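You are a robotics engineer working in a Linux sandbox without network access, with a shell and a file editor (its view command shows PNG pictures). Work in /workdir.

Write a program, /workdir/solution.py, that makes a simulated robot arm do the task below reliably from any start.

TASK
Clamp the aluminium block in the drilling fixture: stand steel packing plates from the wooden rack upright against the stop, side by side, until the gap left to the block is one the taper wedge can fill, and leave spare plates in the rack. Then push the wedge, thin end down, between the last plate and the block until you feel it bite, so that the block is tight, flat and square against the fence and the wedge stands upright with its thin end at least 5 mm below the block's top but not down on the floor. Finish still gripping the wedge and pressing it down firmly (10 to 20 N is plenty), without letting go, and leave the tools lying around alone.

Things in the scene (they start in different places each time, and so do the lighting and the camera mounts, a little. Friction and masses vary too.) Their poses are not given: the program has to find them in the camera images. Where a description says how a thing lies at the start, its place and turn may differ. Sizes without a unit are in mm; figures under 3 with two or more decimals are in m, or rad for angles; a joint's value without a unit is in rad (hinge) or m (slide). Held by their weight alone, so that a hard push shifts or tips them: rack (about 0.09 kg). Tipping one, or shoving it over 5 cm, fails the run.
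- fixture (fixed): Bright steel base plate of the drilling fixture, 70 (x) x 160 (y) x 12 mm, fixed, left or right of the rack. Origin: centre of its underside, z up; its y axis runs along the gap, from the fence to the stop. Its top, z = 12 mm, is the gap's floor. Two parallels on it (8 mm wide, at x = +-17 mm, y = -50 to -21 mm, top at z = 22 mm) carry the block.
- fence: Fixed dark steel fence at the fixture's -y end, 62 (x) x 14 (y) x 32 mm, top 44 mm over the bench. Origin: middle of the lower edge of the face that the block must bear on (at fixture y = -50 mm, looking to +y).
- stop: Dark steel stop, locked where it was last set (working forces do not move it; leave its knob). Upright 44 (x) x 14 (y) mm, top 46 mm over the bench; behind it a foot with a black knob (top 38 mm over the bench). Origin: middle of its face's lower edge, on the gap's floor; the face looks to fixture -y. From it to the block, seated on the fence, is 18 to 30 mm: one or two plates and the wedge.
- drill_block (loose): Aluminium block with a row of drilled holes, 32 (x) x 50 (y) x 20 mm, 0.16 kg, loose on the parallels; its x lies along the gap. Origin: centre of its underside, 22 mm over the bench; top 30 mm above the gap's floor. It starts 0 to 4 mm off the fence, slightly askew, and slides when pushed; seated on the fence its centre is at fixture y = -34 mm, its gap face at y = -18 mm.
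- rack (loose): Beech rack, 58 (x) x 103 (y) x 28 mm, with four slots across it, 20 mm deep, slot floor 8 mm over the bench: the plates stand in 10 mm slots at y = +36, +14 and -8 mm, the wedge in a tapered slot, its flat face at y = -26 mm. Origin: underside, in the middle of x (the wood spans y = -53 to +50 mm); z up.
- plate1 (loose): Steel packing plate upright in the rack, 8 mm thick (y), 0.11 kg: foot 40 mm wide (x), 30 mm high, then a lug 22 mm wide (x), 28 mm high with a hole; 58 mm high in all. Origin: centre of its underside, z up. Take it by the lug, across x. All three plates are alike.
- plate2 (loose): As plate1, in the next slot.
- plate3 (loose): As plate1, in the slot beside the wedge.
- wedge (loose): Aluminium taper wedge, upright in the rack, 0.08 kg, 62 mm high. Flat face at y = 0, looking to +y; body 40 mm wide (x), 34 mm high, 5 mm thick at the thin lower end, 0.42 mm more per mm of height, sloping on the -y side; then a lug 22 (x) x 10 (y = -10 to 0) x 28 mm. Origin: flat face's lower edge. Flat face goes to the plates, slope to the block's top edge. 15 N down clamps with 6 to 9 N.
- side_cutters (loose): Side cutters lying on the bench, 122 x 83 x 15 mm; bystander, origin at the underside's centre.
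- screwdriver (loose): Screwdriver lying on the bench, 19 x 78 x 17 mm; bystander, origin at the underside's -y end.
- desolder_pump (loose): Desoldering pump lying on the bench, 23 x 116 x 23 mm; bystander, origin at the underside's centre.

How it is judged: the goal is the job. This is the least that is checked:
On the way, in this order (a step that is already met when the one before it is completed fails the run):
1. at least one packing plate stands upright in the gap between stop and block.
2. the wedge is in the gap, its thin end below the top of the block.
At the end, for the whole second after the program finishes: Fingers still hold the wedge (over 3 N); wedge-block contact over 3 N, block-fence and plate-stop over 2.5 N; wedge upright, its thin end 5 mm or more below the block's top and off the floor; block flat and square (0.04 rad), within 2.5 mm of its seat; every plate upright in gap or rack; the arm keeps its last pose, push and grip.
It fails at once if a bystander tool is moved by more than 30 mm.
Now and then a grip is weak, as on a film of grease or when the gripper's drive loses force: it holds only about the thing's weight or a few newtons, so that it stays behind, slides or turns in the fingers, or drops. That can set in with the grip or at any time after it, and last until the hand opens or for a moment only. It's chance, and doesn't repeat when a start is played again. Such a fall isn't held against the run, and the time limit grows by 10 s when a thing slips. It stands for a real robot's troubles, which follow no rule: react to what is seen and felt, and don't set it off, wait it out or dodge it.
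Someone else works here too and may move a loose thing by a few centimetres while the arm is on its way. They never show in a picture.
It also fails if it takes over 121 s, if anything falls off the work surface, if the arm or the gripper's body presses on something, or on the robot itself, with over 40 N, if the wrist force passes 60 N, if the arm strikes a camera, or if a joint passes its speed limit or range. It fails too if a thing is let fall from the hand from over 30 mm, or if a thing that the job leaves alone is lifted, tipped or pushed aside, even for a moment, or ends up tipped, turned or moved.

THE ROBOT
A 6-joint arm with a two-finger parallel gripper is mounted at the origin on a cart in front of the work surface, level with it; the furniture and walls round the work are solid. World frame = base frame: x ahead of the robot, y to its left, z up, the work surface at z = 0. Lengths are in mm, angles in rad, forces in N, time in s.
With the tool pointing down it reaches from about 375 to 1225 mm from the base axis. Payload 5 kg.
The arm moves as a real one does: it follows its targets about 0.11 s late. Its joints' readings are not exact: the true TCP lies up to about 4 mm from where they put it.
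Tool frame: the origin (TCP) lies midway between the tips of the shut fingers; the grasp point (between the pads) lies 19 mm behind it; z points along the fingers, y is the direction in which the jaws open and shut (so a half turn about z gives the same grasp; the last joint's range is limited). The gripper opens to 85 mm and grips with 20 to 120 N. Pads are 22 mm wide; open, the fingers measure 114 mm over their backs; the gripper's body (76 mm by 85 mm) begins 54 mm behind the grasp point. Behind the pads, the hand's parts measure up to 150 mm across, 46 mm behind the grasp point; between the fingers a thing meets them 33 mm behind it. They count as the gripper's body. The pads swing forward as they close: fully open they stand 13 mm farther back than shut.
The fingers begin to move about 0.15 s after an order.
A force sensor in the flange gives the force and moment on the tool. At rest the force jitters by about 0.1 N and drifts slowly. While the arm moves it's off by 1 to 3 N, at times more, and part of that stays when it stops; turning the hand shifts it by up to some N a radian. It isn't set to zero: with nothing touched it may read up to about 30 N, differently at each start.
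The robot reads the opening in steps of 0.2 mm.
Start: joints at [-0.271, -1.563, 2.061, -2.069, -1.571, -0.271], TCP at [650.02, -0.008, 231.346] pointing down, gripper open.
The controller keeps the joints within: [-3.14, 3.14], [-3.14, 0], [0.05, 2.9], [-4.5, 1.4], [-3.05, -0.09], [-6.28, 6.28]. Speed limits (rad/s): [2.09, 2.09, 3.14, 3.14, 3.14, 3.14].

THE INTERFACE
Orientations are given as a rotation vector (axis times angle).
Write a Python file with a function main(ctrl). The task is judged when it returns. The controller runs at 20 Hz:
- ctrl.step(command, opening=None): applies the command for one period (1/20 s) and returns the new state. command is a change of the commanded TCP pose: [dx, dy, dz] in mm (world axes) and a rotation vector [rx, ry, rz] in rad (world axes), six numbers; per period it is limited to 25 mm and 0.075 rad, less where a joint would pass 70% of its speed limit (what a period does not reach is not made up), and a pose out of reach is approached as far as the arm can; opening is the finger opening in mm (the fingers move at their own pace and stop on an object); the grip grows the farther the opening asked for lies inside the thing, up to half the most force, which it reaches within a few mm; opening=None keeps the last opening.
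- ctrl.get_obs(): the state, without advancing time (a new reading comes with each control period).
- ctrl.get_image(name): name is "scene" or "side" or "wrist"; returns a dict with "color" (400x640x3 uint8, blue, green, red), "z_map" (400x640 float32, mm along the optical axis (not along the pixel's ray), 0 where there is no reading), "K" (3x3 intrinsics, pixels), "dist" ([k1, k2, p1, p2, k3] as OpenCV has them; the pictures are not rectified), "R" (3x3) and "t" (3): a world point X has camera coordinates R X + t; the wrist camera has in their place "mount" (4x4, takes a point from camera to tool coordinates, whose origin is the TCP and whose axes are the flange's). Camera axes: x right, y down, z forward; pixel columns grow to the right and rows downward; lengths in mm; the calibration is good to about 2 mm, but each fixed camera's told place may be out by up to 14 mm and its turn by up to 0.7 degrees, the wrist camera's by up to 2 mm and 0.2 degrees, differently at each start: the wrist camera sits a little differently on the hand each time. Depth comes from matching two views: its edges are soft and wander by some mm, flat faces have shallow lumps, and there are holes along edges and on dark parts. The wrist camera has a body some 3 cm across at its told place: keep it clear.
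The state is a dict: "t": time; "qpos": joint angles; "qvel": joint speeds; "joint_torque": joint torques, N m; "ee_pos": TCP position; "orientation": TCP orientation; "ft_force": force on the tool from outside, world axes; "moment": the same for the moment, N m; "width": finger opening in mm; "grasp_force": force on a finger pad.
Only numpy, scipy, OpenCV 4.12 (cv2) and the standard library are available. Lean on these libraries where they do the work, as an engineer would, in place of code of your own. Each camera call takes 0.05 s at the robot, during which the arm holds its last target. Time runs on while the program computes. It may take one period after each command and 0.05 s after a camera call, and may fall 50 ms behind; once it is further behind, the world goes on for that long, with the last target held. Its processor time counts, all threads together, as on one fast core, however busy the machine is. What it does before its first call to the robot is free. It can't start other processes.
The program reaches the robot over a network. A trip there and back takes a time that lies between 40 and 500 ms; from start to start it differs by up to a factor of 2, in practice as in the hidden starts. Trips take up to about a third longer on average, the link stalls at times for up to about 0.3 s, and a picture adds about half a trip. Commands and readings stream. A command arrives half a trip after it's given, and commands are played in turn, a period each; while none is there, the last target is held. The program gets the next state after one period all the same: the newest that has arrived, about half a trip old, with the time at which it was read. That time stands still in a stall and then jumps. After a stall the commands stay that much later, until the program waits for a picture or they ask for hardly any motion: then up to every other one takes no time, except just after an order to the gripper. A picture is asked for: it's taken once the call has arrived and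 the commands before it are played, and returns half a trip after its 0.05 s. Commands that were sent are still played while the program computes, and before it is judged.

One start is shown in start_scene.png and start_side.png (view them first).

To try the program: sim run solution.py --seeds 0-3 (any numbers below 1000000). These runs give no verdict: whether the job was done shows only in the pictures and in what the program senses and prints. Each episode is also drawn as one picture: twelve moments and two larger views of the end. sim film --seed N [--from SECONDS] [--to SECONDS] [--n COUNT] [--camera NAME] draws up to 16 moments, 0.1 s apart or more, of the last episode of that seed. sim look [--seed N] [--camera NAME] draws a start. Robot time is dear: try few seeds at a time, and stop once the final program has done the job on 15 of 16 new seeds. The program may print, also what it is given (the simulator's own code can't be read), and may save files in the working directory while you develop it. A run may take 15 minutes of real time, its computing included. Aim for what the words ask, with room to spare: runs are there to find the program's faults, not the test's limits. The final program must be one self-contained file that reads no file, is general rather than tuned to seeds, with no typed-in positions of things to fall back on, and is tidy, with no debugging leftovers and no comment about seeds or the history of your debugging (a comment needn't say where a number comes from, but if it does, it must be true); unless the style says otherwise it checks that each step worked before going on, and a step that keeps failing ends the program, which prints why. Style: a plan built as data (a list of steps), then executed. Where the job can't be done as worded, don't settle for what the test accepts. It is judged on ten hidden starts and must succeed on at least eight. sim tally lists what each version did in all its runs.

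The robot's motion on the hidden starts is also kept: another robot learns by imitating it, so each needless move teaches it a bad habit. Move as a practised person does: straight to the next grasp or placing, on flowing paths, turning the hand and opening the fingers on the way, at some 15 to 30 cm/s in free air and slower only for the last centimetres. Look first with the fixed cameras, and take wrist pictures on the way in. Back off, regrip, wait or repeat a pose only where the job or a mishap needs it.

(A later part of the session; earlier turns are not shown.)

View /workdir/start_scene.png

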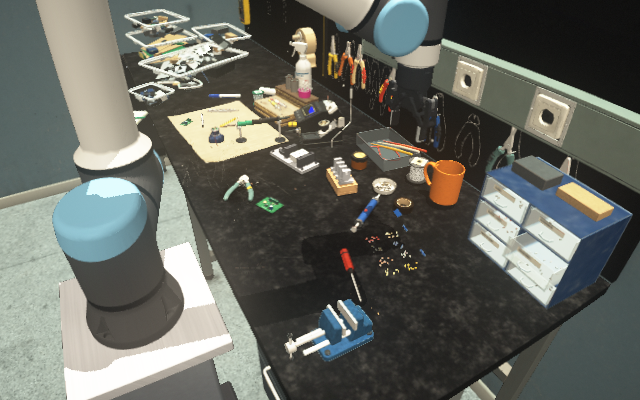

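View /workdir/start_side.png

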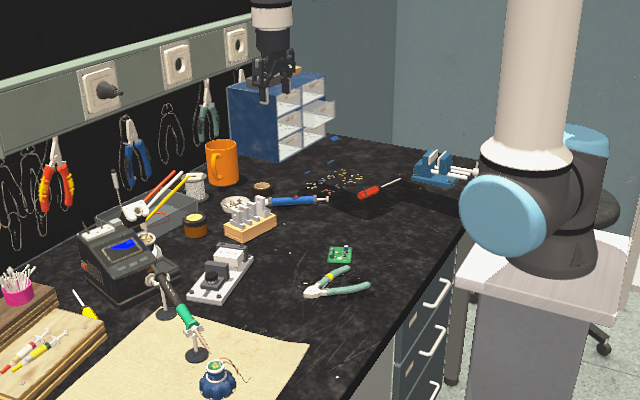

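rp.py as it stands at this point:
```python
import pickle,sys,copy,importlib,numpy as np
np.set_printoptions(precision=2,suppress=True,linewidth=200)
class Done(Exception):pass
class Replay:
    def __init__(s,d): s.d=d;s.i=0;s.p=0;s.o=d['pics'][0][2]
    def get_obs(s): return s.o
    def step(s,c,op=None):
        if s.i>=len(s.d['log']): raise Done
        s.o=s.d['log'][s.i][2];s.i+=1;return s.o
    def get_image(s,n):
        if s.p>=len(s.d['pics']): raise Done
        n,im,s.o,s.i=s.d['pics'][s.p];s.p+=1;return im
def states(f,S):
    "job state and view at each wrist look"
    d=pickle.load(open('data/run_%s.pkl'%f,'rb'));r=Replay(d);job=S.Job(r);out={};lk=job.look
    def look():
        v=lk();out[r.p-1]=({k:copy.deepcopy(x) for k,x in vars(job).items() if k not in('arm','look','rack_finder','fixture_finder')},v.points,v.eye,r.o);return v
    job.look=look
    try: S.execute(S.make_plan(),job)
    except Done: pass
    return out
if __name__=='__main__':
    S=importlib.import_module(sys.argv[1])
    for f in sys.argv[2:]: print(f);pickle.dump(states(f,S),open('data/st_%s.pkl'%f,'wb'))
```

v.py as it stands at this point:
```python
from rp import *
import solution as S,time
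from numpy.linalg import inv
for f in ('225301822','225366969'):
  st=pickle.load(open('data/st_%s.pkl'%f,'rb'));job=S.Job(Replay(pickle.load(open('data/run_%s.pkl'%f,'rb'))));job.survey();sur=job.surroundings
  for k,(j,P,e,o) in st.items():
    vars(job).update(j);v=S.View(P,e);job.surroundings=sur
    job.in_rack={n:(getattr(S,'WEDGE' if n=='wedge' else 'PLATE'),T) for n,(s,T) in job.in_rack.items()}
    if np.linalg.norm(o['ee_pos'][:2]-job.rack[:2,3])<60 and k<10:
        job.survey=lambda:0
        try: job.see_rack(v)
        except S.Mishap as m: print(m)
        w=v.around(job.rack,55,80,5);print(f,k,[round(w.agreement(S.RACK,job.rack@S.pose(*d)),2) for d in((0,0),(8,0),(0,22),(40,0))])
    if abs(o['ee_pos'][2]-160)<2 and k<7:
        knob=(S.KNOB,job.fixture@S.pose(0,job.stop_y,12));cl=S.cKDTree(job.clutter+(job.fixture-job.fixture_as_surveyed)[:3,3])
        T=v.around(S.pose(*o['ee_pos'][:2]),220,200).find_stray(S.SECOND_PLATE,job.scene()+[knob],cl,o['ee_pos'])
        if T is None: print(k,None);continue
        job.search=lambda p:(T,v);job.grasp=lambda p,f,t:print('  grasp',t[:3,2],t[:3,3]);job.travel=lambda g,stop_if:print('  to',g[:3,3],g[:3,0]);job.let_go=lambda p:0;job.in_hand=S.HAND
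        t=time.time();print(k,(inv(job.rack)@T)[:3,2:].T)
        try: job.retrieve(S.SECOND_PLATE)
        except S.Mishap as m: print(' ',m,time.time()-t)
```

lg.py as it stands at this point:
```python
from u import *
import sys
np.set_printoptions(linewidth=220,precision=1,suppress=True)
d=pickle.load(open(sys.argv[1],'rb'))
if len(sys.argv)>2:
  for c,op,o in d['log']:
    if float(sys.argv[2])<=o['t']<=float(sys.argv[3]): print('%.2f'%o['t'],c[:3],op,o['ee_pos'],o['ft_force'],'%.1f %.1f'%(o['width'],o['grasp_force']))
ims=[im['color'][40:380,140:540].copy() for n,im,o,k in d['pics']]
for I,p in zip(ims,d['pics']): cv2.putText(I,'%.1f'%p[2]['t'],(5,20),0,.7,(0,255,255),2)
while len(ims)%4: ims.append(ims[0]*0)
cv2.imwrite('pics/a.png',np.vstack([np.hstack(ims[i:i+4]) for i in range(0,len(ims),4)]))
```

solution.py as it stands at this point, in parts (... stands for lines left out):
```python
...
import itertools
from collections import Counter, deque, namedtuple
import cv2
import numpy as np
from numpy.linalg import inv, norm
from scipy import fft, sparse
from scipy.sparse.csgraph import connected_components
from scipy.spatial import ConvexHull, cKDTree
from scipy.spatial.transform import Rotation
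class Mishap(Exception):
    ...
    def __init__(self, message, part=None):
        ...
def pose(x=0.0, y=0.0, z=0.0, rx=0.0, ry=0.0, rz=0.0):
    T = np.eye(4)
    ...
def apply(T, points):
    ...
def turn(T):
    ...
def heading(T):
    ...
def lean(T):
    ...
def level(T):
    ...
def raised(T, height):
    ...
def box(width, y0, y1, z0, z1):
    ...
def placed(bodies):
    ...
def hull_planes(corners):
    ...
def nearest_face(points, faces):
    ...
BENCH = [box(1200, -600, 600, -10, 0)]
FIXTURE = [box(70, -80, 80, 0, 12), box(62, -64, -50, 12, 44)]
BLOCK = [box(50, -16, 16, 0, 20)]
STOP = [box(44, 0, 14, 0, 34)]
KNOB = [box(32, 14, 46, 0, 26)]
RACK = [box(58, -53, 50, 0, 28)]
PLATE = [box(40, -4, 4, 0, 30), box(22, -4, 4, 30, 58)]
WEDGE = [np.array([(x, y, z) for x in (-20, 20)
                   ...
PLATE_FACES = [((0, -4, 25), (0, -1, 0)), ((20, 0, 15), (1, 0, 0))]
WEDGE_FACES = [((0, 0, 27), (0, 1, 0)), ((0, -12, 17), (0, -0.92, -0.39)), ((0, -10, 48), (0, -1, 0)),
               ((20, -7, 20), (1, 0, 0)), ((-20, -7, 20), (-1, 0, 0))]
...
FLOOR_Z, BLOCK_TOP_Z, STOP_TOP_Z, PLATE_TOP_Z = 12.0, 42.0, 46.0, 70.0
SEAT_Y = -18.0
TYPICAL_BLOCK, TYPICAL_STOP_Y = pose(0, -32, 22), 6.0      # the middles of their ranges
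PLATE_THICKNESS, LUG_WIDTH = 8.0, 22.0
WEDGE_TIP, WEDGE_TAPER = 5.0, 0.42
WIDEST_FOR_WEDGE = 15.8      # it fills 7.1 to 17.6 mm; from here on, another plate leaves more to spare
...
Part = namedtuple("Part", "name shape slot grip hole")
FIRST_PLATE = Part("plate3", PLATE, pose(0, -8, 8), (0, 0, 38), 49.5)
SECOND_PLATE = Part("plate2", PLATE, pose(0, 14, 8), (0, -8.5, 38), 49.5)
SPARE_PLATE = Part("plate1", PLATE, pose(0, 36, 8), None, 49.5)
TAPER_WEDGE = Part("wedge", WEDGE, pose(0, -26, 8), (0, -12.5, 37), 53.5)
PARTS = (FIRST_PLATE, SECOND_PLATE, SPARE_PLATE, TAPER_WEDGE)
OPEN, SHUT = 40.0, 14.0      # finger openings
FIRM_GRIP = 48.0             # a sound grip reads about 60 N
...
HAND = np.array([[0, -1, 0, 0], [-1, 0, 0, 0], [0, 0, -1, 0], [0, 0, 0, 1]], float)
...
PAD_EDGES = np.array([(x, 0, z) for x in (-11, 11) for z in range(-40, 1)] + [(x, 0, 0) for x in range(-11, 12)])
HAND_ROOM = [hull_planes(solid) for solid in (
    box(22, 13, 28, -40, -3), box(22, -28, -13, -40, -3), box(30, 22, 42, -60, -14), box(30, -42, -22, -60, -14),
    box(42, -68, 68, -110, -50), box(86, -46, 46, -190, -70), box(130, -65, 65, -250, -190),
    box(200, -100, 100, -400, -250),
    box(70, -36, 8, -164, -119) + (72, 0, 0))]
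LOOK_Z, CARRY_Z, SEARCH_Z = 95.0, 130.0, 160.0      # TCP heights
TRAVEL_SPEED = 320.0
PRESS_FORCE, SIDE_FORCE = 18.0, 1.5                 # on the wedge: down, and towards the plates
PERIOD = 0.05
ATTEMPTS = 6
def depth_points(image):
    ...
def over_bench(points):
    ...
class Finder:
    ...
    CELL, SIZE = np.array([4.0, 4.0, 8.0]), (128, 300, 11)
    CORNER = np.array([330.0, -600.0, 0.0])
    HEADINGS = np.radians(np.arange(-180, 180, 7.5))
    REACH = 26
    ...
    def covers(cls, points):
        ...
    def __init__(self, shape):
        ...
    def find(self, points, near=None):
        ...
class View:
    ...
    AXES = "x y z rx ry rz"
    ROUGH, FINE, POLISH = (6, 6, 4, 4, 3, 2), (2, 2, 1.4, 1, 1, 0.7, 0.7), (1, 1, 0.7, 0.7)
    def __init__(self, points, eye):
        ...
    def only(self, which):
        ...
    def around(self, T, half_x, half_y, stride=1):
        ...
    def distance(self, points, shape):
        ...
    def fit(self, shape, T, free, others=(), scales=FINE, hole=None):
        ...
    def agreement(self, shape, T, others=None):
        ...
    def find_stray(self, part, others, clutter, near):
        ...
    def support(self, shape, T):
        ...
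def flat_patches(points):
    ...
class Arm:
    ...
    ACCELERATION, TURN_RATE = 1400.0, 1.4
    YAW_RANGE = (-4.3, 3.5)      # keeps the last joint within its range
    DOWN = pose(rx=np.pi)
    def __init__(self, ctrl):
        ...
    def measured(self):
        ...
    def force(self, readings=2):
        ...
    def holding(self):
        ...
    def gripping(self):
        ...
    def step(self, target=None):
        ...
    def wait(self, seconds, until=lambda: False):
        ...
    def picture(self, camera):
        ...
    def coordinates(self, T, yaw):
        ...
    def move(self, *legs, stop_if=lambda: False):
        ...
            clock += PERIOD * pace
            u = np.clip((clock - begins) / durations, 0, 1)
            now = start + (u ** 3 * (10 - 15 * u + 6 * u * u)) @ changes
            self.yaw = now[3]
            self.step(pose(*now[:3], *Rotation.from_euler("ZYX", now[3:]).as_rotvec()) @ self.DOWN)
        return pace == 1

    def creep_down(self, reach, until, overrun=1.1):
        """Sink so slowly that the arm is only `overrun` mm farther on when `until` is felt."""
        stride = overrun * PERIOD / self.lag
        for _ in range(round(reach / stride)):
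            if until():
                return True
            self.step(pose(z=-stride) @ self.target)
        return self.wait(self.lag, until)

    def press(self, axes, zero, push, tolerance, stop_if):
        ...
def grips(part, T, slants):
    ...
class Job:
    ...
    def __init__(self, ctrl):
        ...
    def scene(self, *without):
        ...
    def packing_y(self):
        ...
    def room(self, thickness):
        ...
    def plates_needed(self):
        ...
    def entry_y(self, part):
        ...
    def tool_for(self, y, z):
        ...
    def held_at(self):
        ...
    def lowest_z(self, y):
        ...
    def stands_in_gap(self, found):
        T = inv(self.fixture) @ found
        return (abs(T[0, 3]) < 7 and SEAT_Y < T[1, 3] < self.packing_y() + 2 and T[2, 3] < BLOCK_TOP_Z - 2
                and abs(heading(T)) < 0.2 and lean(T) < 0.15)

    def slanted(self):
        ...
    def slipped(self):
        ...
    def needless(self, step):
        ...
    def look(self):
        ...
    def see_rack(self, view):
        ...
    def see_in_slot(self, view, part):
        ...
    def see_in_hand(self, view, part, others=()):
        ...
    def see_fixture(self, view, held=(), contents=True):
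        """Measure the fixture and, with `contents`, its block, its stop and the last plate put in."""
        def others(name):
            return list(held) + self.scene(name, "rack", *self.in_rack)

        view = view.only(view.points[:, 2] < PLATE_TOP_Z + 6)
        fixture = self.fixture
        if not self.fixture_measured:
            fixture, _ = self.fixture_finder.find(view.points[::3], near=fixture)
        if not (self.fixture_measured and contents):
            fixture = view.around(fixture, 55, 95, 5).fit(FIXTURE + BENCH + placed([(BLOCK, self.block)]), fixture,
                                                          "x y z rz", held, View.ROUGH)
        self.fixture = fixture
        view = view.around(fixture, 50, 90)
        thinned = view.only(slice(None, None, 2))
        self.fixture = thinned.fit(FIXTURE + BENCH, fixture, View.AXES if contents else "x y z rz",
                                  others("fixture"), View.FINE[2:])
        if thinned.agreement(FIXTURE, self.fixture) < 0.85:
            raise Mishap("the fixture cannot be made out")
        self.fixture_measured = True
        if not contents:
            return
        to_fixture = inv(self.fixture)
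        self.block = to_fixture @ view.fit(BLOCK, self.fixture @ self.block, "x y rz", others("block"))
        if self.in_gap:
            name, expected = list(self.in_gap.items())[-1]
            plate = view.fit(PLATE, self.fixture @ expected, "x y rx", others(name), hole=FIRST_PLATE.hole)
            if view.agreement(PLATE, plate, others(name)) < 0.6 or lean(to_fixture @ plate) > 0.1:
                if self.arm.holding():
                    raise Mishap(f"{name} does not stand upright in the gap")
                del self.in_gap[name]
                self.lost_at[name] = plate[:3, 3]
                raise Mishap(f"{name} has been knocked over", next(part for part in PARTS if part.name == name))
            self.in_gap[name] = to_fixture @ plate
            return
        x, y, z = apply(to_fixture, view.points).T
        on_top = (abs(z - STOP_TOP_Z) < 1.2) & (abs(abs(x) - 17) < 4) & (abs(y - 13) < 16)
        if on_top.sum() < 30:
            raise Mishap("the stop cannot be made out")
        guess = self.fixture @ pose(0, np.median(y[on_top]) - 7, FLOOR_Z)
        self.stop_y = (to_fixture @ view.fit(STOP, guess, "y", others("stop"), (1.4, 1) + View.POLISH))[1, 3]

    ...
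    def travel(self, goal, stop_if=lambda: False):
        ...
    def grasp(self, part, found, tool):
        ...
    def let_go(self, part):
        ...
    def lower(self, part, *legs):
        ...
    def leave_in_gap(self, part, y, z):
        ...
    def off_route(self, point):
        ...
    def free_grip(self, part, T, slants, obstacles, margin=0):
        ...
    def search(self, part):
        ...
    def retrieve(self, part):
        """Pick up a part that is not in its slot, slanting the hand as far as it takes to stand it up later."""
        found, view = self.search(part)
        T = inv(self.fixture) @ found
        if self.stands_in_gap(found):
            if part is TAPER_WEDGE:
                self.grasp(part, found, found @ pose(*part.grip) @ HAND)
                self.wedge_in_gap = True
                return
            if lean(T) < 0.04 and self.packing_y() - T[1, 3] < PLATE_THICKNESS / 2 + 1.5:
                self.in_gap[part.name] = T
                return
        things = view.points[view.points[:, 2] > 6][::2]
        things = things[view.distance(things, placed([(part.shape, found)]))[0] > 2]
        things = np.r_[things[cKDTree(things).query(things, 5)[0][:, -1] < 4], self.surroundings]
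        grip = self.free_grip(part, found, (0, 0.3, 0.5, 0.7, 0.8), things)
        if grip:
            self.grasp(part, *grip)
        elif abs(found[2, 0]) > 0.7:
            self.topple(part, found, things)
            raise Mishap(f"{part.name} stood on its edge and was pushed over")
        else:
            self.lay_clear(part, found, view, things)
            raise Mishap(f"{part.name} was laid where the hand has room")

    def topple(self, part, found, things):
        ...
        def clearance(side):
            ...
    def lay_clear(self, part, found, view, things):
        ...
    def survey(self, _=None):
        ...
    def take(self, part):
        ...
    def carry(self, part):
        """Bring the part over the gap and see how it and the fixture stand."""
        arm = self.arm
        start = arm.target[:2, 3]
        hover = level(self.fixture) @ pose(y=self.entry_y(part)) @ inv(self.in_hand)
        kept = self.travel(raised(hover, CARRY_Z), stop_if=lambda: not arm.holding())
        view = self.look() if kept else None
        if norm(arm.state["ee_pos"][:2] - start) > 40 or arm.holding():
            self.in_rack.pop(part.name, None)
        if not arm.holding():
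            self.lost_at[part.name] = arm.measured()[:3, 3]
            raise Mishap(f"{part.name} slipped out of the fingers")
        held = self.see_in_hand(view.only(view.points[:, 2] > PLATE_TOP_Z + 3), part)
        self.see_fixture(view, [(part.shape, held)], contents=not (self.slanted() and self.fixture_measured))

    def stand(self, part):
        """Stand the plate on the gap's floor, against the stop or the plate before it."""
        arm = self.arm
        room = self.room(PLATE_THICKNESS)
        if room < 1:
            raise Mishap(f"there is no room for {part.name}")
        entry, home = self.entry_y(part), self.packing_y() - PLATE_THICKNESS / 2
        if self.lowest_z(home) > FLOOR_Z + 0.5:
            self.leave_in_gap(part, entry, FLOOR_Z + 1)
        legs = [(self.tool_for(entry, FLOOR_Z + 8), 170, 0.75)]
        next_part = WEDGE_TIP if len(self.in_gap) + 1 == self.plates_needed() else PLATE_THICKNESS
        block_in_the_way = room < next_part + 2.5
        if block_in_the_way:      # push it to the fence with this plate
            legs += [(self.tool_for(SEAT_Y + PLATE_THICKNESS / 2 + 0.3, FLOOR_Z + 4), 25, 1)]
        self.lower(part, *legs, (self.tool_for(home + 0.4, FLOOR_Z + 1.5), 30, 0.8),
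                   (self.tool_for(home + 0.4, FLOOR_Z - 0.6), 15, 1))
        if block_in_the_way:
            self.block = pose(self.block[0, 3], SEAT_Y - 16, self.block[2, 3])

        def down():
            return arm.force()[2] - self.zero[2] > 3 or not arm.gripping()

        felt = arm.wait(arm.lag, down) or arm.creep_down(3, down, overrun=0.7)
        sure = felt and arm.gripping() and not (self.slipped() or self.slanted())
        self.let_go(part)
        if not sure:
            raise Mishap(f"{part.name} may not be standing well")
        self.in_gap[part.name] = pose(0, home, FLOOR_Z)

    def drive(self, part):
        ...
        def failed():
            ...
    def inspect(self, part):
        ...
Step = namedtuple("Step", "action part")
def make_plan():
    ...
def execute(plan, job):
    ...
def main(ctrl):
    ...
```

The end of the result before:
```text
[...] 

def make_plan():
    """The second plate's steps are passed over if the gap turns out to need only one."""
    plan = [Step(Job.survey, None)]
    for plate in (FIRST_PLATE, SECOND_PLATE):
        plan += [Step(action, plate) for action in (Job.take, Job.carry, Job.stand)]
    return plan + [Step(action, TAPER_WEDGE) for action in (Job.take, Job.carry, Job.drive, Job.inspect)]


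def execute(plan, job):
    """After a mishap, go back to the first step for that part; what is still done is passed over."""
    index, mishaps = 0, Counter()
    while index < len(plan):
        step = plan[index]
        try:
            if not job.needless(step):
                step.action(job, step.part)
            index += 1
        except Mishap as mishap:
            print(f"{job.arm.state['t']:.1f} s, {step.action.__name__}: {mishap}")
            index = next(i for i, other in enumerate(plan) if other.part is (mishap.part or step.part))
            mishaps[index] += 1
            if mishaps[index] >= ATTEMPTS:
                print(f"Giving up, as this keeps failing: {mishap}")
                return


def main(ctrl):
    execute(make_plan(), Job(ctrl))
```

```bash
cd /workdir; python3 - <<'E'
s=open('solution.py').read()
def rep(a,b):
    global s
    assert s.count(a)==1,a
    s=s.replace(a,b)
rep("def creep_down(self, reach, until, overrun=1.1):","def creep_down(self, reach, until, overrun):")
rep('''        sure = felt and arm.gripping() and not (self.slipped() or self.slanted())
''','''        gentle = norm(arm.force() - self.zero) < 20
        sure = felt and gentle and arm.gripping() and not (self.slipped() or self.slanted())
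''')
rep('''        T = inv(self.fixture) @ found
        if self.stands_in_gap(found):
''','''        if self.stands_in_gap(found):
''')
rep('''            if lean(T) < 0.04 and''','''            T = inv(self.fixture) @ found
            if lean(T) < 0.04 and''')
open('solution.py','w').write(s)
E
awk 'length>120' solution.py; sim run solution.py --seeds 100-107 | cut -c1-200
```

```text
seed 100: ran (29.44 s, 1.16 s of it while the program computed)
  peaks (forces smoothed over 0.04 s; joint_speed as a share of its limit): {'wrist_N': 19.2, 'joint_speed': 0.52}
  printed:
    18.3 s, drive: the wedge did not bite, or the grip on it gave way
    Clamped with 1 plate(s): wedge 20.3 mm deep, pressed with 17.1 N, block -0.7 mm from its seat
seed 101: ran (28.14 s, 0.57 s of it while the program computed)
  peaks (forces smoothed over 0.04 s; joint_speed as a share of its limit): {'wrist_N': 16.49, 'joint_speed': 0.47}
  printed:
    Clamped with 1 plate(s): wedge 21.1 mm deep, pressed with 17.3 N, block -1.0 mm from its seat
seed 102: ran (24.15 s, 0.68 s of it while the program computed)
  peaks (forces smoothed over 0.04 s; joint_speed as a share of its limit): {'wrist_N': 16.6, 'joint_speed': 0.58}
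  printed:
    Clamped with 1 plate(s): wedge 21.6 mm deep, pressed with 17.4 N, block -0.8 mm from its seat
seed 103: ran (33.93 s, 1.0 s of it while the program computed)
  peaks (forces smoothed over 0.04 s; joint_speed as a share of its limit): {'wrist_N': 17.51, 'joint_speed': 0.47}
  printed:
    5.5 s, carry: plate3 slipped out of the fingers
    Clamped with 2 plate(s): wedge 8.0 mm deep, pressed with 17.1 N, block -1.3 mm from its seat
seed 104: ran (30.07 s, 0.82 s of it while the program computed)
  peaks (forces smoothed over 0.04 s; joint_speed as a share of its limit): {'wrist_N': 17.51, 'joint_speed': 0.53}
  printed:
    Clamped with 2 plate(s): wedge 18.4 mm deep, pressed with 17.3 N, block -0.7 mm from its seat
seed 105: ran (24.59 s, 0.62 s of it while the program computed)
  peaks (forces smoothed over 0.04 s; joint_speed as a share of its limit): {'wrist_N': 17.96, 'joint_speed': 0.56}
  printed:
    Clamped with 1 plate(s): wedge 23.1 mm deep, pressed with 16.3 N, block -1.1 mm from its seat
seed 106: ran (35.56 s, 1.73 s of it while the program computed)
  peaks (forces smoothed over 0.04 s; joint_speed as a share of its limit): {'wrist_N': 18.31, 'joint_speed': 0.49}
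  printed:
    19.1 s, drive: wedge was put down in the gap for a better grip
    23.9 s, drive: the wedge did not bite, or the grip on it gave way
    Clamped with 1 plate(s): wedge 16.5 mm deep, pressed with 17.0 N, block -0.8 mm from its seat
seed 107: ran (30.51 s, 0.86 s of it while the program computed)
  peaks (forces smoothed over 0.04 s; joint_speed as a share of its limit): {'wrist_N': 17.48, 'joint_speed': 0.5}
  printed:
    Clamped with 2 plate(s): wedge 18.4 mm deep, pressed with 16.9 N, block -0.8 mm from its seat
seed 100 drawn, picture: /workdir/pics/film_56_100.png
seed 101 drawn, picture: /workdir/pics/film_56_101.png
seed 102 drawn, picture: /workdir/pics/film_56_102.png
seed 103 drawn, picture: /workdir/pics/film_56_103.png
seed 104 drawn, picture: /workdir/pics/film_56_104.png
seed 105 drawn, picture: /workdir/pics/film_56_105.png
seed 106 drawn, picture: /workdir/pics/film_56_106.png
seed 107 drawn, picture: /workdir/pics/film_56_107.png
8 run
```

```bash
cd /workdir; sim run solution.py --seeds 108-115 | cut -c1-200
```

View /workdir/pics/film_56_103.png

```text
seed 108: ran (44.33 s, 1.39 s of it while the program computed)
  peaks (forces smoothed over 0.04 s; joint_speed as a share of its limit): {'wrist_N': 18.07, 'joint_speed': 0.48}
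  printed:
    24.3 s, carry: wedge slipped out of the fingers
    30.5 s, drive: wedge slipped or met something on its way into the gap
    33.0 s, drive: wedge was put down in the gap for a better grip
    Clamped with 2 plate(s): wedge 13.1 mm deep, pressed with 17.1 N, block -0.9 mm from its seat
seed 109: ran (34.91 s, 0.82 s of it while the program computed)
  peaks (forces smoothed over 0.04 s; joint_speed as a share of its limit): {'wrist_N': 17.02, 'joint_speed': 0.44}
  printed:
    Clamped with 2 plate(s): wedge 23.3 mm deep, pressed with 17.4 N, block -0.9 mm from its seat
seed 110: ran (31.85 s, 0.96 s of it while the program computed)
  peaks (forces smoothed over 0.04 s; joint_speed as a share of its limit): {'wrist_N': 19.12, 'joint_speed': 0.46}
  printed:
    7.2 s, carry: the stop cannot be made out
    Clamped with 2 plate(s): wedge 8.0 mm deep, pressed with 16.4 N, block -0.8 mm from its seat
seed 111: ran (26.05 s, 0.68 s of it while the program computed)
  peaks (forces smoothed over 0.04 s; joint_speed as a share of its limit): {'wrist_N': 16.55, 'joint_speed': 0.55}
  printed:
    Clamped with 1 plate(s): wedge 20.4 mm deep, pressed with 17.5 N, block -0.6 mm from its seat
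seed 112: ran (32.51 s, 0.85 s of it while the program computed)
  peaks (forces smoothed over 0.04 s; joint_speed as a share of its limit): {'wrist_N': 16.52, 'joint_speed': 0.57}
  printed:
    Clamped with 2 plate(s): wedge 15.9 mm deep, pressed with 17.7 N, block -1.0 mm from its seat
seed 113: ran (36.17 s, 0.78 s of it while the program computed)
  peaks (forces smoothed over 0.04 s; joint_speed as a share of its limit): {'wrist_N': 17.44, 'joint_speed': 0.57}
  printed:
    Clamped with 2 plate(s): wedge 15.5 mm deep, pressed with 16.8 N, block -1.0 mm from its seat
seed 114: ran (25.97 s, 0.64 s of it while the program computed)
  peaks (forces smoothed over 0.04 s; joint_speed as a share of its limit): {'wrist_N': 16.89, 'joint_speed': 0.45}
  printed:
    Clamped with 1 plate(s): wedge 17.6 mm deep, pressed with 17.2 N, block -0.8 mm from its seat
seed 115: ran (32.57 s, 1.32 s of it while the program computed)
  peaks (forces smoothed over 0.04 s; joint_speed as a share of its limit): {'wrist_N': 17.98, 'joint_speed': 0.5}
  printed:
    7.2 s, carry: the stop cannot be made out
    9.8 s, stand: plate3 may not be standing well
    Clamped with 2 plate(s): wedge 8.1 mm deep, pressed with 17.5 N, block -0.8 mm from its seat
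seed 108 drawn, picture: /workdir/pics/film_64_108.png
seed 109 drawn, picture: /workdir/pics/film_64_109.png
seed 110 drawn, picture: /workdir/pics/film_64_110.png
seed 111 drawn, picture: /workdir/pics/film_64_111.png
seed 112 drawn, picture: /workdir/pics/film_64_112.png
seed 113 drawn, picture: /workdir/pics/film_64_113.png
seed 114 drawn, picture: /workdir/pics/film_64_114.png
seed 115 drawn, picture: /workdir/pics/film_64_115.png
8 run
```

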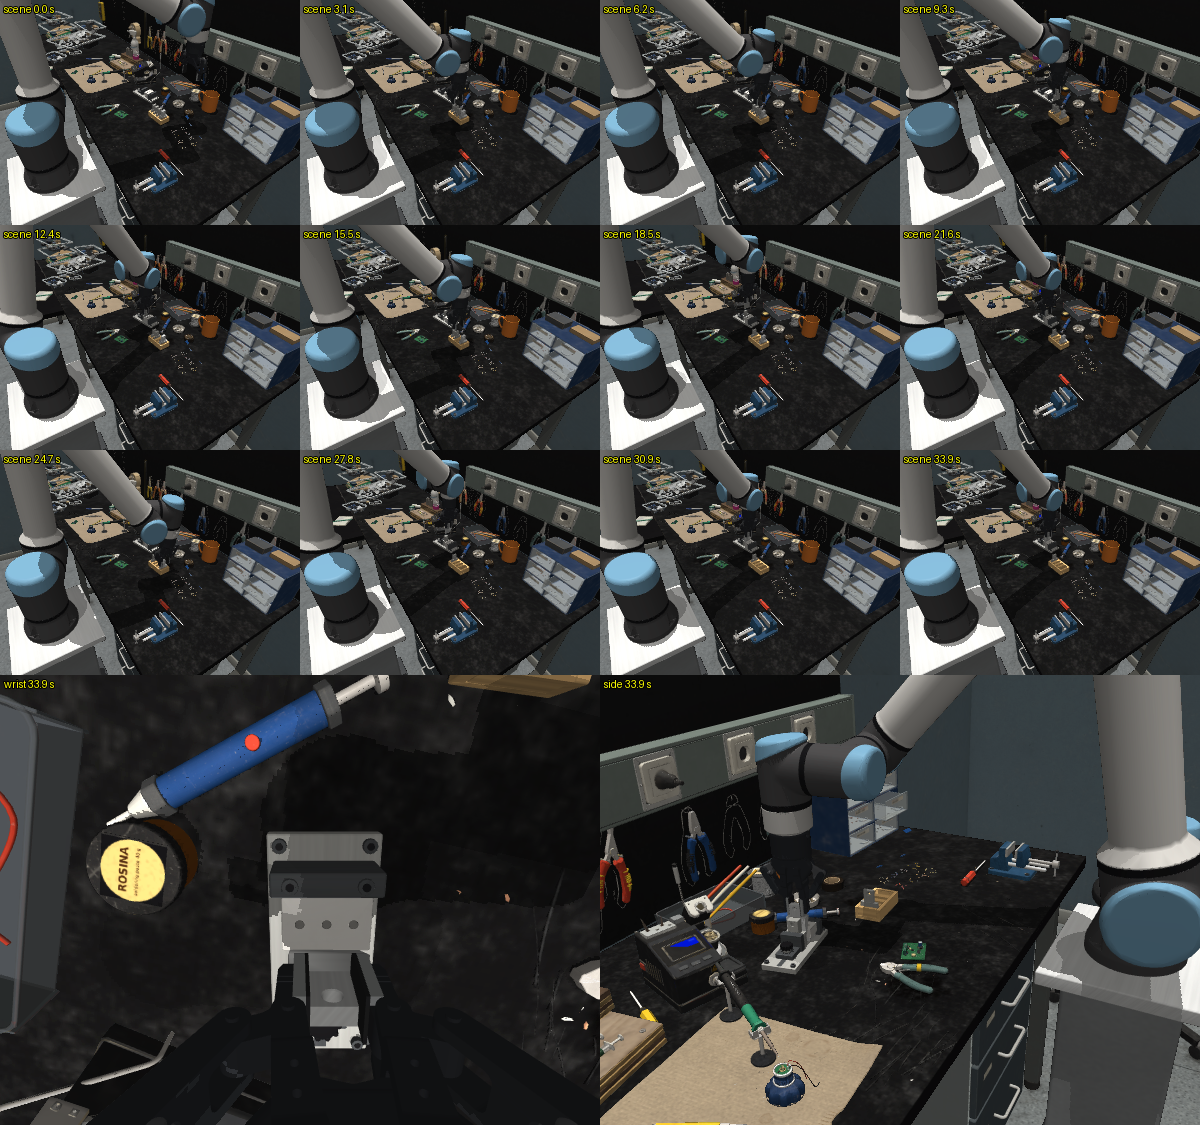

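```bash
cd /workdir; cp solution.py sol_v4.py; python3 - <<'E'
s=open('solution.py').read()
def rep(a,b):
    global s
    assert s.count(a)==1,a
    s=s.replace(a,b)
rep("pose(0, np.median(y[on_top]) - 7, FLOOR_Z)","pose(0, np.percentile(y[on_top], 10) - 0.7, FLOOR_Z)")
rep('''        hover = level(self.fixture) @ pose(y=self.entry_y(part)) @ inv(self.in_hand)
''','''        beyond = 0 if self.fixture_measured else 12      # so that the part does not hide the stop
        hover = level(self.fixture) @ pose(y=self.entry_y(part) + beyond) @ inv(self.in_hand)
''')
open('solution.py','w').write(s)
E
cat > v.py <<'E'
from rp import *
import solution as N, sol_v4 as O, glob
from numpy.linalg import inv
J={S:S.Job(Replay(pickle.load(open(sorted(glob.glob('data/run_*'))[0],'rb')))) for S in(N,O)}
for f in sorted(glob.glob('data/run_*'))[2:]:
    d=pickle.load(open(f,'rb'));P=d['pics'];out=[]
    for S,job in J.items():
        r=Replay(d);job.arm=S.Arm(r);job.arm.wait=lambda *a:0;job.camera_shift=None;job.fixture_measured=False;job.survey()
        def look(k):
            r.p=k;job.arm.state=P[k][2];return job.look()
        if S is N:
            mv=[]
            for k in range(1,len(P)):
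                if P[k][0]=='wrist' and abs(P[k][2]['ee_pos'][2]-95)<1:
                    g,_=job.rack_finder.find(look(k).points[::3],near=job.rack);mv.append(int(np.linalg.norm((g-job.rack)[:2,3])));job.rack=g
        else: look(1)
        if abs(P[2][2]['ee_pos'][2]-130)>1: continue
        v=look(2);ys=[]
        for w in(99,6,2.5):
            job.block=S.TYPICAL_BLOCK
            if ys:
                L=S.apply(inv(job.fixture),v.points);u=v.only(~((L[:,1]>ys[0]+w)&(abs(L[:,0])<24)))
            else: u=v
            job.stop_y=6
            try: job.see_fixture(u);ys.append(job.stop_y)
            except S.Mishap as m: ys.append(np.nan)
        out.append(np.array(ys))
    print(f[-13:-4],'new/old stop_y at full,6,2.5 mm visible',*out,'rack moves',mv)
E
OMP_NUM_THREADS=1 python3 v.py
```

```text
224033383 new/old stop_y at full,6,2.5 mm visible [1.03 1.04 1.03] [1.03 1.04 0.9 ] rack moves [8, 5]
224036676 new/old stop_y at full,6,2.5 mm visible [2.32 2.33 2.34] [2.32 2.33 2.24] rack moves [5, 0]
224050423 new/old stop_y at full,6,2.5 mm visible [8.35 8.36 8.35] [8.35 8.36 8.25] rack moves [16, 0, 0]
224050726 new/old stop_y at full,6,2.5 mm visible [11.23 11.23 11.18] [11.23 11.23 11.14] rack moves [4, 0, 0]
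224068705 new/old stop_y at full,6,2.5 mm visible [6.84 6.86 6.85] [6.84 6.86 6.81] rack moves [5, 0, 0]
224083960 new/old stop_y at full,6,2.5 mm visible [12.32 12.33 12.32] [12.32 12.33 12.24] rack moves [8, 0, 0]
224442956 new/old stop_y at full,6,2.5 mm visible [2.23 2.25 2.24] [2.23 2.25 2.14] rack moves [5, 0]
224455381 new/old stop_y at full,6,2.5 mm visible [6.97 6.99 6.97] [6.97 6.98 6.84] rack moves [5, 0, 0]
224457087 new/old stop_y at full,6,2.5 mm visible [8.35 8.3  8.29] [8.35 8.3  8.19] rack moves [16, 0, 0]
224467690 new/old stop_y at full,6,2.5 mm visible [12.32 12.33 12.33] [12.32 12.33 12.28] rack moves [8, 4, 4, 0]
224554918 new/old stop_y at full,6,2.5 mm visible [6.14 6.15  nan] [6.14 6.15  nan] rack moves [17, 0]
224590305 new/old stop_y at full,6,2.5 mm visible [6.22 6.14 6.14] [6.21 6.14 6.1 ] rack moves [17]
224592143 new/old stop_y at full,6,2.5 mm visible [8.07 8.06 8.05] [8.07 8.06 8.01] rack moves [16]
224644266 new/old stop_y at full,6,2.5 mm visible [6.15 6.12 6.18] [6.15 6.12 5.92] rack moves [16, 0]
224677359 new/old stop_y at full,6,2.5 mm visible [11.82 11.79 11.78] [11.82 11.79 11.73] rack moves [20, 0, 4]
225073849 new/old stop_y at full,6,2.5 mm visible [12.31 12.34 12.32] [12.31 12.34 12.23] rack moves [8, 0, 0]
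225074249 new/old stop_y at full,6,2.5 mm visible [7.35 7.36 7.35] [7.35 7.36 7.3 ] rack moves [14, 0, 0]
225074687 new/old stop_y at full,6,2.5 mm visible [12.21 12.21 12.22] [12.21 12.16 11.71] rack moves [4, 0, 0]
225111288 new/old stop_y at full,6,2.5 mm visible [2.2  2.22 2.23] [2.2  2.22 2.19] rack moves [16, 0]
225111731 new/old stop_y at full,6,2.5 mm visible [0.91 0.91 0.89] [0.91 0.9  0.83] rack moves [5, 0]
225124866 new/old stop_y at full,6,2.5 mm visible [10.74 10.77 10.76] [10.74 10.77 10.72] rack moves [14, 0, 0]
225159365 new/old stop_y at full,6,2.5 mm visible [11.11 11.1  11.14] [11.11 11.1  11.08] rack moves [14, 0, 0]
225178660 new/old stop_y at full,6,2.5 mm visible [ 9.99  9.99 10.01] [9.09 9.23 8.38] rack moves [8, 0, 0]
225297215 new/old stop_y at full,6,2.5 mm visible [6.13 6.13 6.13] [6.13 6.13 6.09] rack moves [17, 0, 0, 0]
225297376 new/old stop_y at full,6,2.5 mm visible [6.24 6.26 6.25] [6.24 6.26 6.17] rack moves [16, 0, 0]
225301822 new/old stop_y at full,6,2.5 mm visible [ 6.  6. nan] [6.   5.99  nan] rack moves [17, 0]
225366969 new/old stop_y at full,6,2.5 mm visible [11.9  11.89 11.84] [11.9  11.88 11.67] rack moves [20, 0, 4]
225373317 new/old stop_y at full,6,2.5 mm visible [7.95 7.97 7.94] [7.95 7.96 7.6 ] rack moves [16, 0, 0]
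225533899 new/old stop_y at full,6,2.5 mm visible [5.75 5.75 5.75] [5.75 5.74 5.64] rack moves [14, 0]
225548217 new/old stop_y at full,6,2.5 mm visible [6.09 6.08 6.07] [6.09 6.08 6.04] rack moves [0, 0, 0]
225575223 new/old stop_y at full,6,2.5 mm visible [8.48 8.46 8.51] [8.48 8.46 8.28] rack moves [16, 5, 0]
225590585 new/old stop_y at full,6,2.5 mm visible [7.22 7.22 7.22] [7.22 7.22 7.  ] rack moves [0, 0, 0]
225592143 new/old stop_y at full,6,2.5 mm visible [3.45 3.44 3.46] [3.45 3.44 3.43] rack moves [12, 4]
225599067 new/old stop_y at full,6,2.5 mm visible [10.33 10.32 10.32] [9.33 9.32 9.04] rack moves [4, 0, 0]
```

```bash
cd /workdir; ./mkdev.sh "
import random
_t=Job.take
def take(s,p):
    a=random.SystemRandom().uniform(0,6.28);s.rack=pose(45*np.cos(a),45*np.sin(a))@s.rack@pose(rz=0.2)
    _t(s,p)
Job.take=take"; sim run dev.py --seeds 30-31 | cut -c1-200; sim run solution.py --seeds 200-207 | grep -v drawn | cut -c1-200
```

```text
seed 30: ran (41.83 s, 1.08 s of it while the program computed)
  peaks (forces smoothed over 0.04 s; joint_speed as a share of its limit): {'wrist_N': 17.17, 'joint_speed': 0.57}
  printed:
    Clamped with 2 plate(s): wedge 12.2 mm deep, pressed with 16.2 N, block -0.7 mm from its seat
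    END t 38.8 lag 0.60 G 25.73 plates [array([ 0.28, -0.35]), array([-0.03, -0.29])] push [  2.74   0.6  -16.24] [  2.87   0.49 -16.05] grip 60 pred depth 10.4
    data/run_226058193.pkl
seed 31: ran (28.56 s, 0.78 s of it while the program computed)
  peaks (forces smoothed over 0.04 s; joint_speed as a share of its limit): {'wrist_N': 17.57, 'joint_speed': 0.44}
  printed:
    Clamped with 1 plate(s): wedge 23.4 mm deep, pressed with 17.3 N, block -0.8 mm from its seat
    END t 25.6 lag 0.50 G 22.25 plates [array([-0.28, -0.62])] push [  3.58   1.74 -17.3 ] [  3.65   1.72 -17.45] grip 61 pred depth 20.8
    data/run_226045062.pkl
seed 30 drawn, picture: /workdir/pics/film_66_30.png
seed 31 drawn, picture: /workdir/pics/film_66_31.png
2 run
seed 200: ran (22.26 s, 0.62 s of it while the program computed)
  peaks (forces smoothed over 0.04 s; joint_speed as a share of its limit): {'wrist_N': 17.85, 'joint_speed': 0.57}
  printed:
    Clamped with 1 plate(s): wedge 25.4 mm deep, pressed with 15.7 N, block -1.1 mm from its seat
seed 201: ran (33.76 s, 0.82 s of it while the program computed)
  peaks (forces smoothed over 0.04 s; joint_speed as a share of its limit): {'wrist_N': 16.88, 'joint_speed': 0.55}
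  printed:
    Clamped with 2 plate(s): wedge 22.3 mm deep, pressed with 16.8 N, block -0.9 mm from its seat
seed 202: ran (29.51 s, 0.83 s of it while the program computed)
  peaks (forces smoothed over 0.04 s; joint_speed as a share of its limit): {'wrist_N': 16.59, 'joint_speed': 0.49}
  printed:
    Clamped with 2 plate(s): wedge 20.8 mm deep, pressed with 17.2 N, block -0.6 mm from its seat
seed 203: ran (31.49 s, 0.86 s of it while the program computed)
  peaks (forces smoothed over 0.04 s; joint_speed as a share of its limit): {'wrist_N': 17.57, 'joint_speed': 0.5}
  printed:
    Clamped with 2 plate(s): wedge 20.2 mm deep, pressed with 17.1 N, block -0.6 mm from its seat
seed 204: ran (35.19 s, 0.94 s of it while the program computed)
  peaks (forces smoothed over 0.04 s; joint_speed as a share of its limit): {'wrist_N': 24.03, 'joint_speed': 0.55}
  printed:
    23.0 s, carry: wedge slipped out of the fingers
    Clamped with 2 plate(s): wedge 16.3 mm deep, pressed with 17.5 N, block -0.7 mm from its seat
seed 205: ran (31.67 s, 0.82 s of it while the program computed)
  peaks (forces smoothed over 0.04 s; joint_speed as a share of its limit): {'wrist_N': 16.73, 'joint_speed': 0.57}
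  printed:
    Clamped with 2 plate(s): wedge 22.6 mm deep, pressed with 16.9 N, block -1.1 mm from its seat
seed 206: ran (29.15 s, 0.83 s of it while the program computed)
  peaks (forces smoothed over 0.04 s; joint_speed as a share of its limit): {'wrist_N': 17.14, 'joint_speed': 0.53}
  printed:
    Clamped with 2 plate(s): wedge 19.7 mm deep, pressed with 17.2 N, block -0.7 mm from its seat
seed 207: ran (34.03 s, 0.88 s of it while the program computed)
  peaks (forces smoothed over 0.04 s; joint_speed as a share of its limit): {'wrist_N': 17.67, 'joint_speed': 0.57}
  printed:
    Clamped with 2 plate(s): wedge 23.3 mm deep, pressed with 17.2 N, block -0.7 mm from its seat
8 run
```

```bash
cd /workdir; sim run solution.py --seeds 208-215 | grep -v drawn| cut -c1-200; sim tally | tail -20; python3 - <<'E'
import glob,cv2,numpy as np
r=[]
for s in range(200,216):
    I=cv2.imread(sorted(glob.glob('pics/film_*_%d.png'%s))[-1])[675:]
    a=cv2.resize(I[130:400,230:430],(200,270));b=cv2.resize(I[140:340,720:1000],(378,270),interpolation=cv2.INTER_CUBIC)
    J=(255*(np.hstack([a,b])/255.)**.7).astype(np.uint8);cv2.putText(J,str(s),(5,20),0,.7,(0,255,255),2);r.append(J)
cv2.imwrite('pics/a.png',np.vstack([np.hstack(r[i:i+4]) for i in range(0,16,4)]))
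E
```

View /workdir/pics/a.png

```text
seed 208: ran (38.41 s, 1.81 s of it while the program computed)
  peaks (forces smoothed over 0.04 s; joint_speed as a share of its limit): {'wrist_N': 17.46, 'joint_speed': 0.45}
  printed:
    18.9 s, drive: the wedge did not bite, or the grip on it gave way
    23.1 s, drive: the wedge did not bite, or the grip on it gave way
    28.2 s, drive: the wedge did not bite, or the grip on it gave way
    Clamped with 1 plate(s): wedge 19.2 mm deep, pressed with 17.1 N, block -0.6 mm from its seat
seed 209: ran (26.17 s, 1.01 s of it while the program computed)
  peaks (forces smoothed over 0.04 s; joint_speed as a share of its limit): {'wrist_N': 18.49, 'joint_speed': 0.48}
  printed:
    8.9 s, stand: plate3 may not be standing well
    Clamped with 1 plate(s): wedge 24.5 mm deep, pressed with 17.8 N, block -1.0 mm from its seat
seed 210: ran (31.37 s, 0.82 s of it while the program computed)
  peaks (forces smoothed over 0.04 s; joint_speed as a share of its limit): {'wrist_N': 16.27, 'joint_speed': 0.49}
  printed:
    Clamped with 2 plate(s): wedge 13.0 mm deep, pressed with 17.2 N, block -0.8 mm from its seat
seed 211: ran (34.69 s, 0.76 s of it while the program computed)
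  peaks (forces smoothed over 0.04 s; joint_speed as a share of its limit): {'wrist_N': 16.43, 'joint_speed': 0.49}
  printed:
    Clamped with 2 plate(s): wedge 13.3 mm deep, pressed with 17.1 N, block -1.0 mm from its seat
seed 212: ran (32.72 s, 1.56 s of it while the program computed)
  peaks (forces smoothed over 0.04 s; joint_speed as a share of its limit): {'wrist_N': 17.35, 'joint_speed': 0.49}
  printed:
    8.8 s, stand: plate3 may not be standing well
    Clamped with 2 plate(s): wedge 16.7 mm deep, pressed with 17.1 N, block -1.3 mm from its seat
seed 213: ran (24.42 s, 0.68 s of it while the program computed)
  peaks (forces smoothed over 0.04 s; joint_speed as a share of its limit): {'wrist_N': 16.21, 'joint_speed': 0.44}
  printed:
    Clamped with 1 plate(s): wedge 16.1 mm deep, pressed with 17.3 N, block -0.8 mm from its seat
seed 214: ran (32.68 s, 0.86 s of it while the program computed)
  peaks (forces smoothed over 0.04 s; joint_speed as a share of its limit): {'wrist_N': 16.28, 'joint_speed': 0.58}
  printed:
    Clamped with 2 plate(s): wedge 15.3 mm deep, pressed with 17.2 N, block -1.0 mm from its seat
seed 215: ran (30.92 s, 0.86 s of it while the program computed)
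  peaks (forces smoothed over 0.04 s; joint_speed as a share of its limit): {'wrist_N': 17.21, 'joint_speed': 0.57}
  printed:
    6.0 s, carry: plate3 slipped out of the fingers
    9.8 s, carry: plate3 slipped out of the fingers
    Clamped with 1 plate(s): wedge 23.8 mm deep, pressed with 17.0 N, block -0.8 mm from its seat
8 run
version 1, grab.py: 6 runs, on seeds 0-5; peak wrist force 0 N, highest fall 0 mm, largest shift of a thing to be left alone 0 mm
version 2, grab2.py: 4 runs, on seeds 0-3; peak wrist force 1 N, highest fall 0 mm, largest shift of a thing to be left alone 0 mm
version 3, dev.py: 2 runs, on seeds 0-1; peak wrist force 18 N, highest fall 0 mm, largest shift of a thing to be left alone 0 mm
version 4, dev.py: 6 runs, on seeds 0-5; peak wrist force 48 N, highest fall 0 mm, largest shift of a thing to be left alone 0 mm
version 5, dev.py: 4 runs, on seeds 2-5; peak wrist force 25 N, highest fall 1 mm, largest shift of a thing to be left alone 0 mm
version 6, dev.py: 6 runs, on seeds 6-11; peak wrist force 55 N, highest fall 61 mm, largest shift of a thing to be left alone 1 mm
version 7, dev.py: 8 runs, on seeds 12-19; peak wrist force 18 N, highest fall 0 mm, largest shift of a thing to be left alone 0 mm
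version 8, dev.py: 6 runs, on seeds 6-11; peak wrist force 66 N, highest fall 71 mm, largest shift of a thing to be left alone 1 mm
version 9, dev.py: 6 runs, on seeds 20-25; peak wrist force 19 N, highest fall 61 mm, largest shift of a thing to be left alone 22 mm
version 10, solution.py: 16 runs, on seeds 100-115; peak wrist force 19 N, highest fall 1 mm, largest shift of a thing to be left alone 0 mm
version 11, dev.py: 2 runs, on seeds 30-31; peak wrist force 18 N, highest fall 0 mm, largest shift of a thing to be left alone 0 mm
version 12, solution.py as it stands: 16 runs, on seeds 200-215; peak wrist force 24 N, highest fall 0 mm, largest shift of a thing to be left alone 0 mm
```

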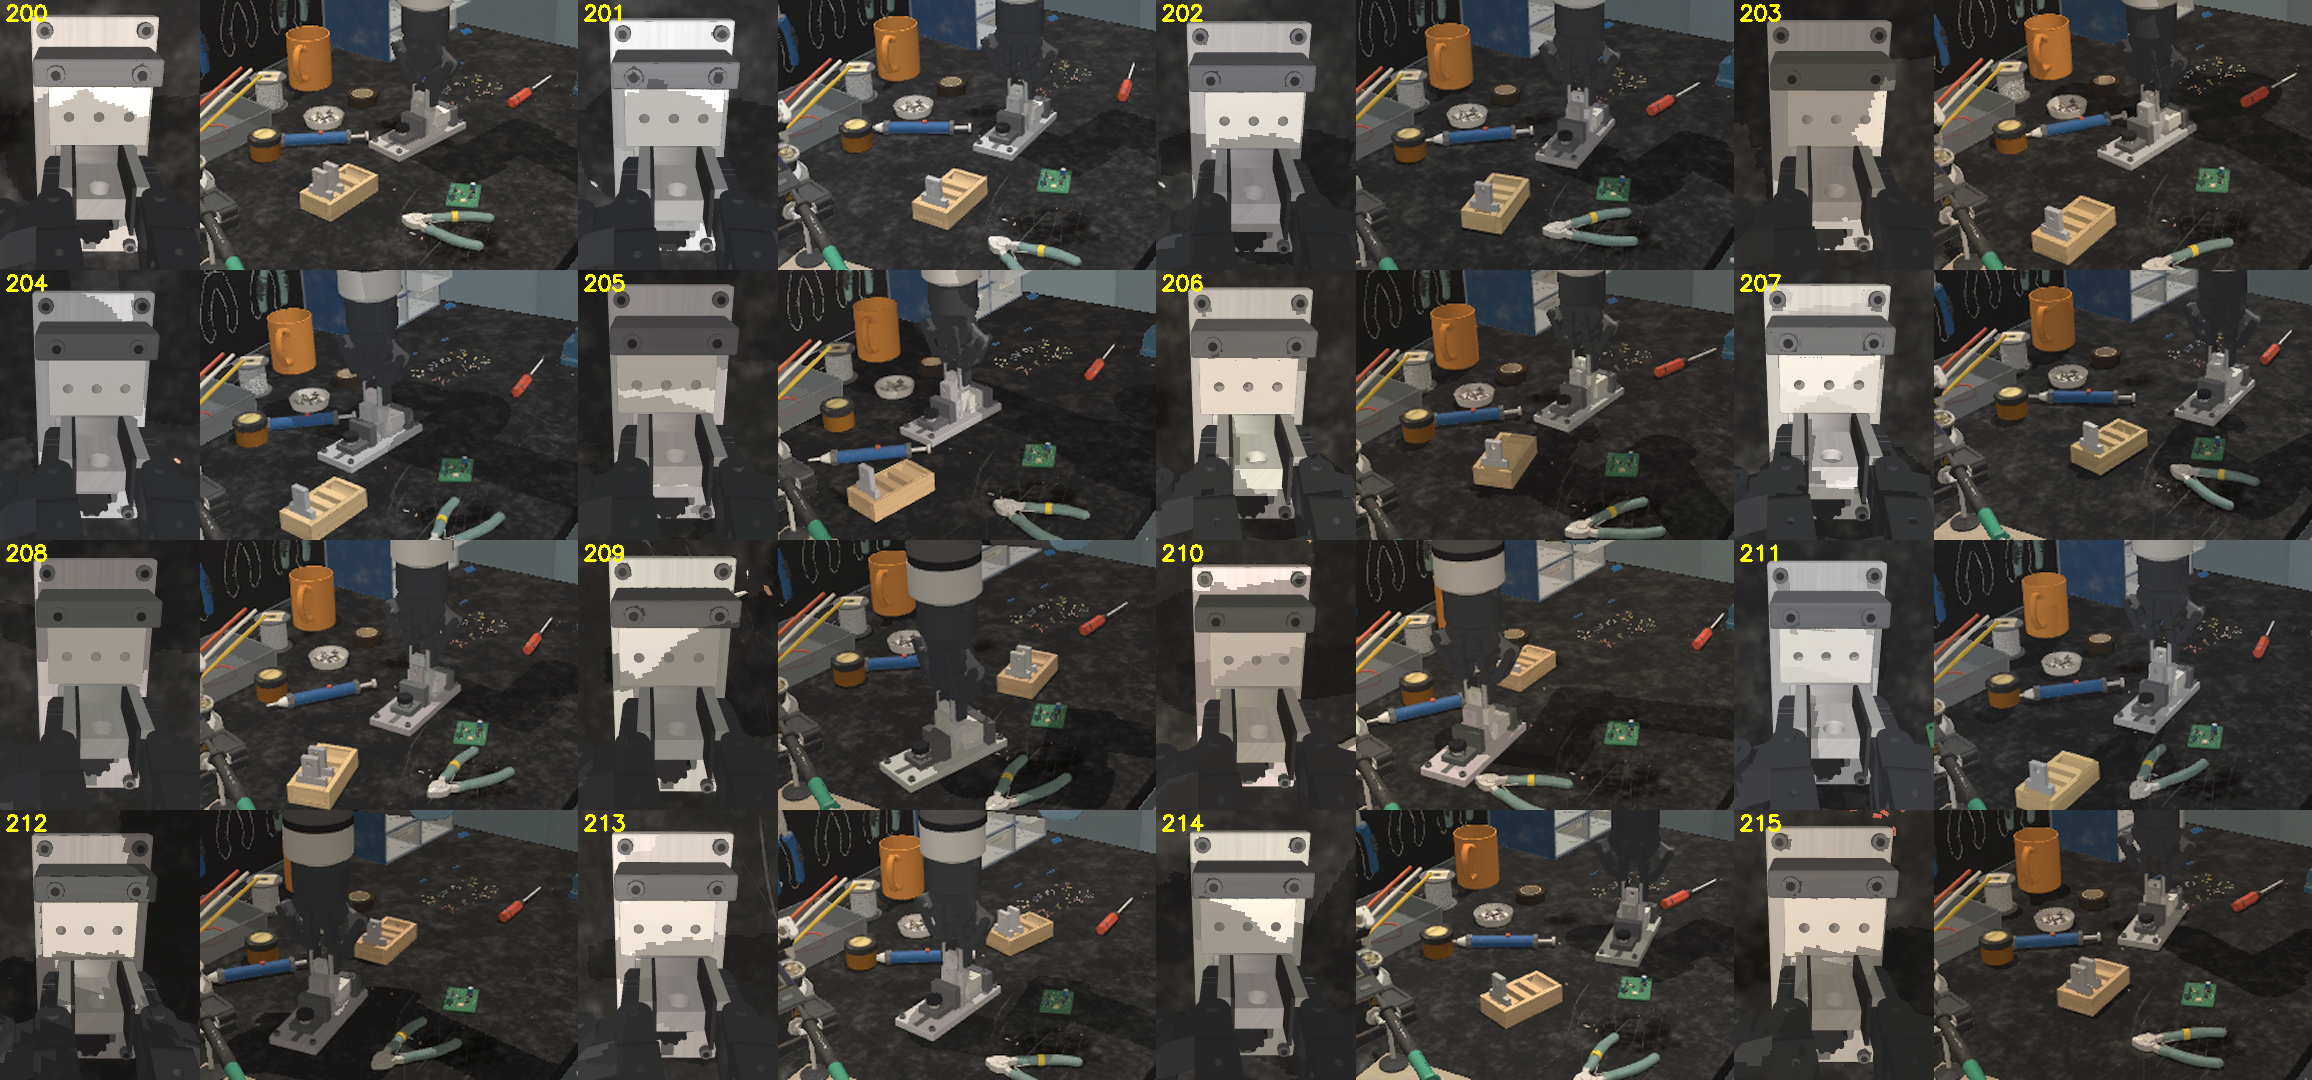

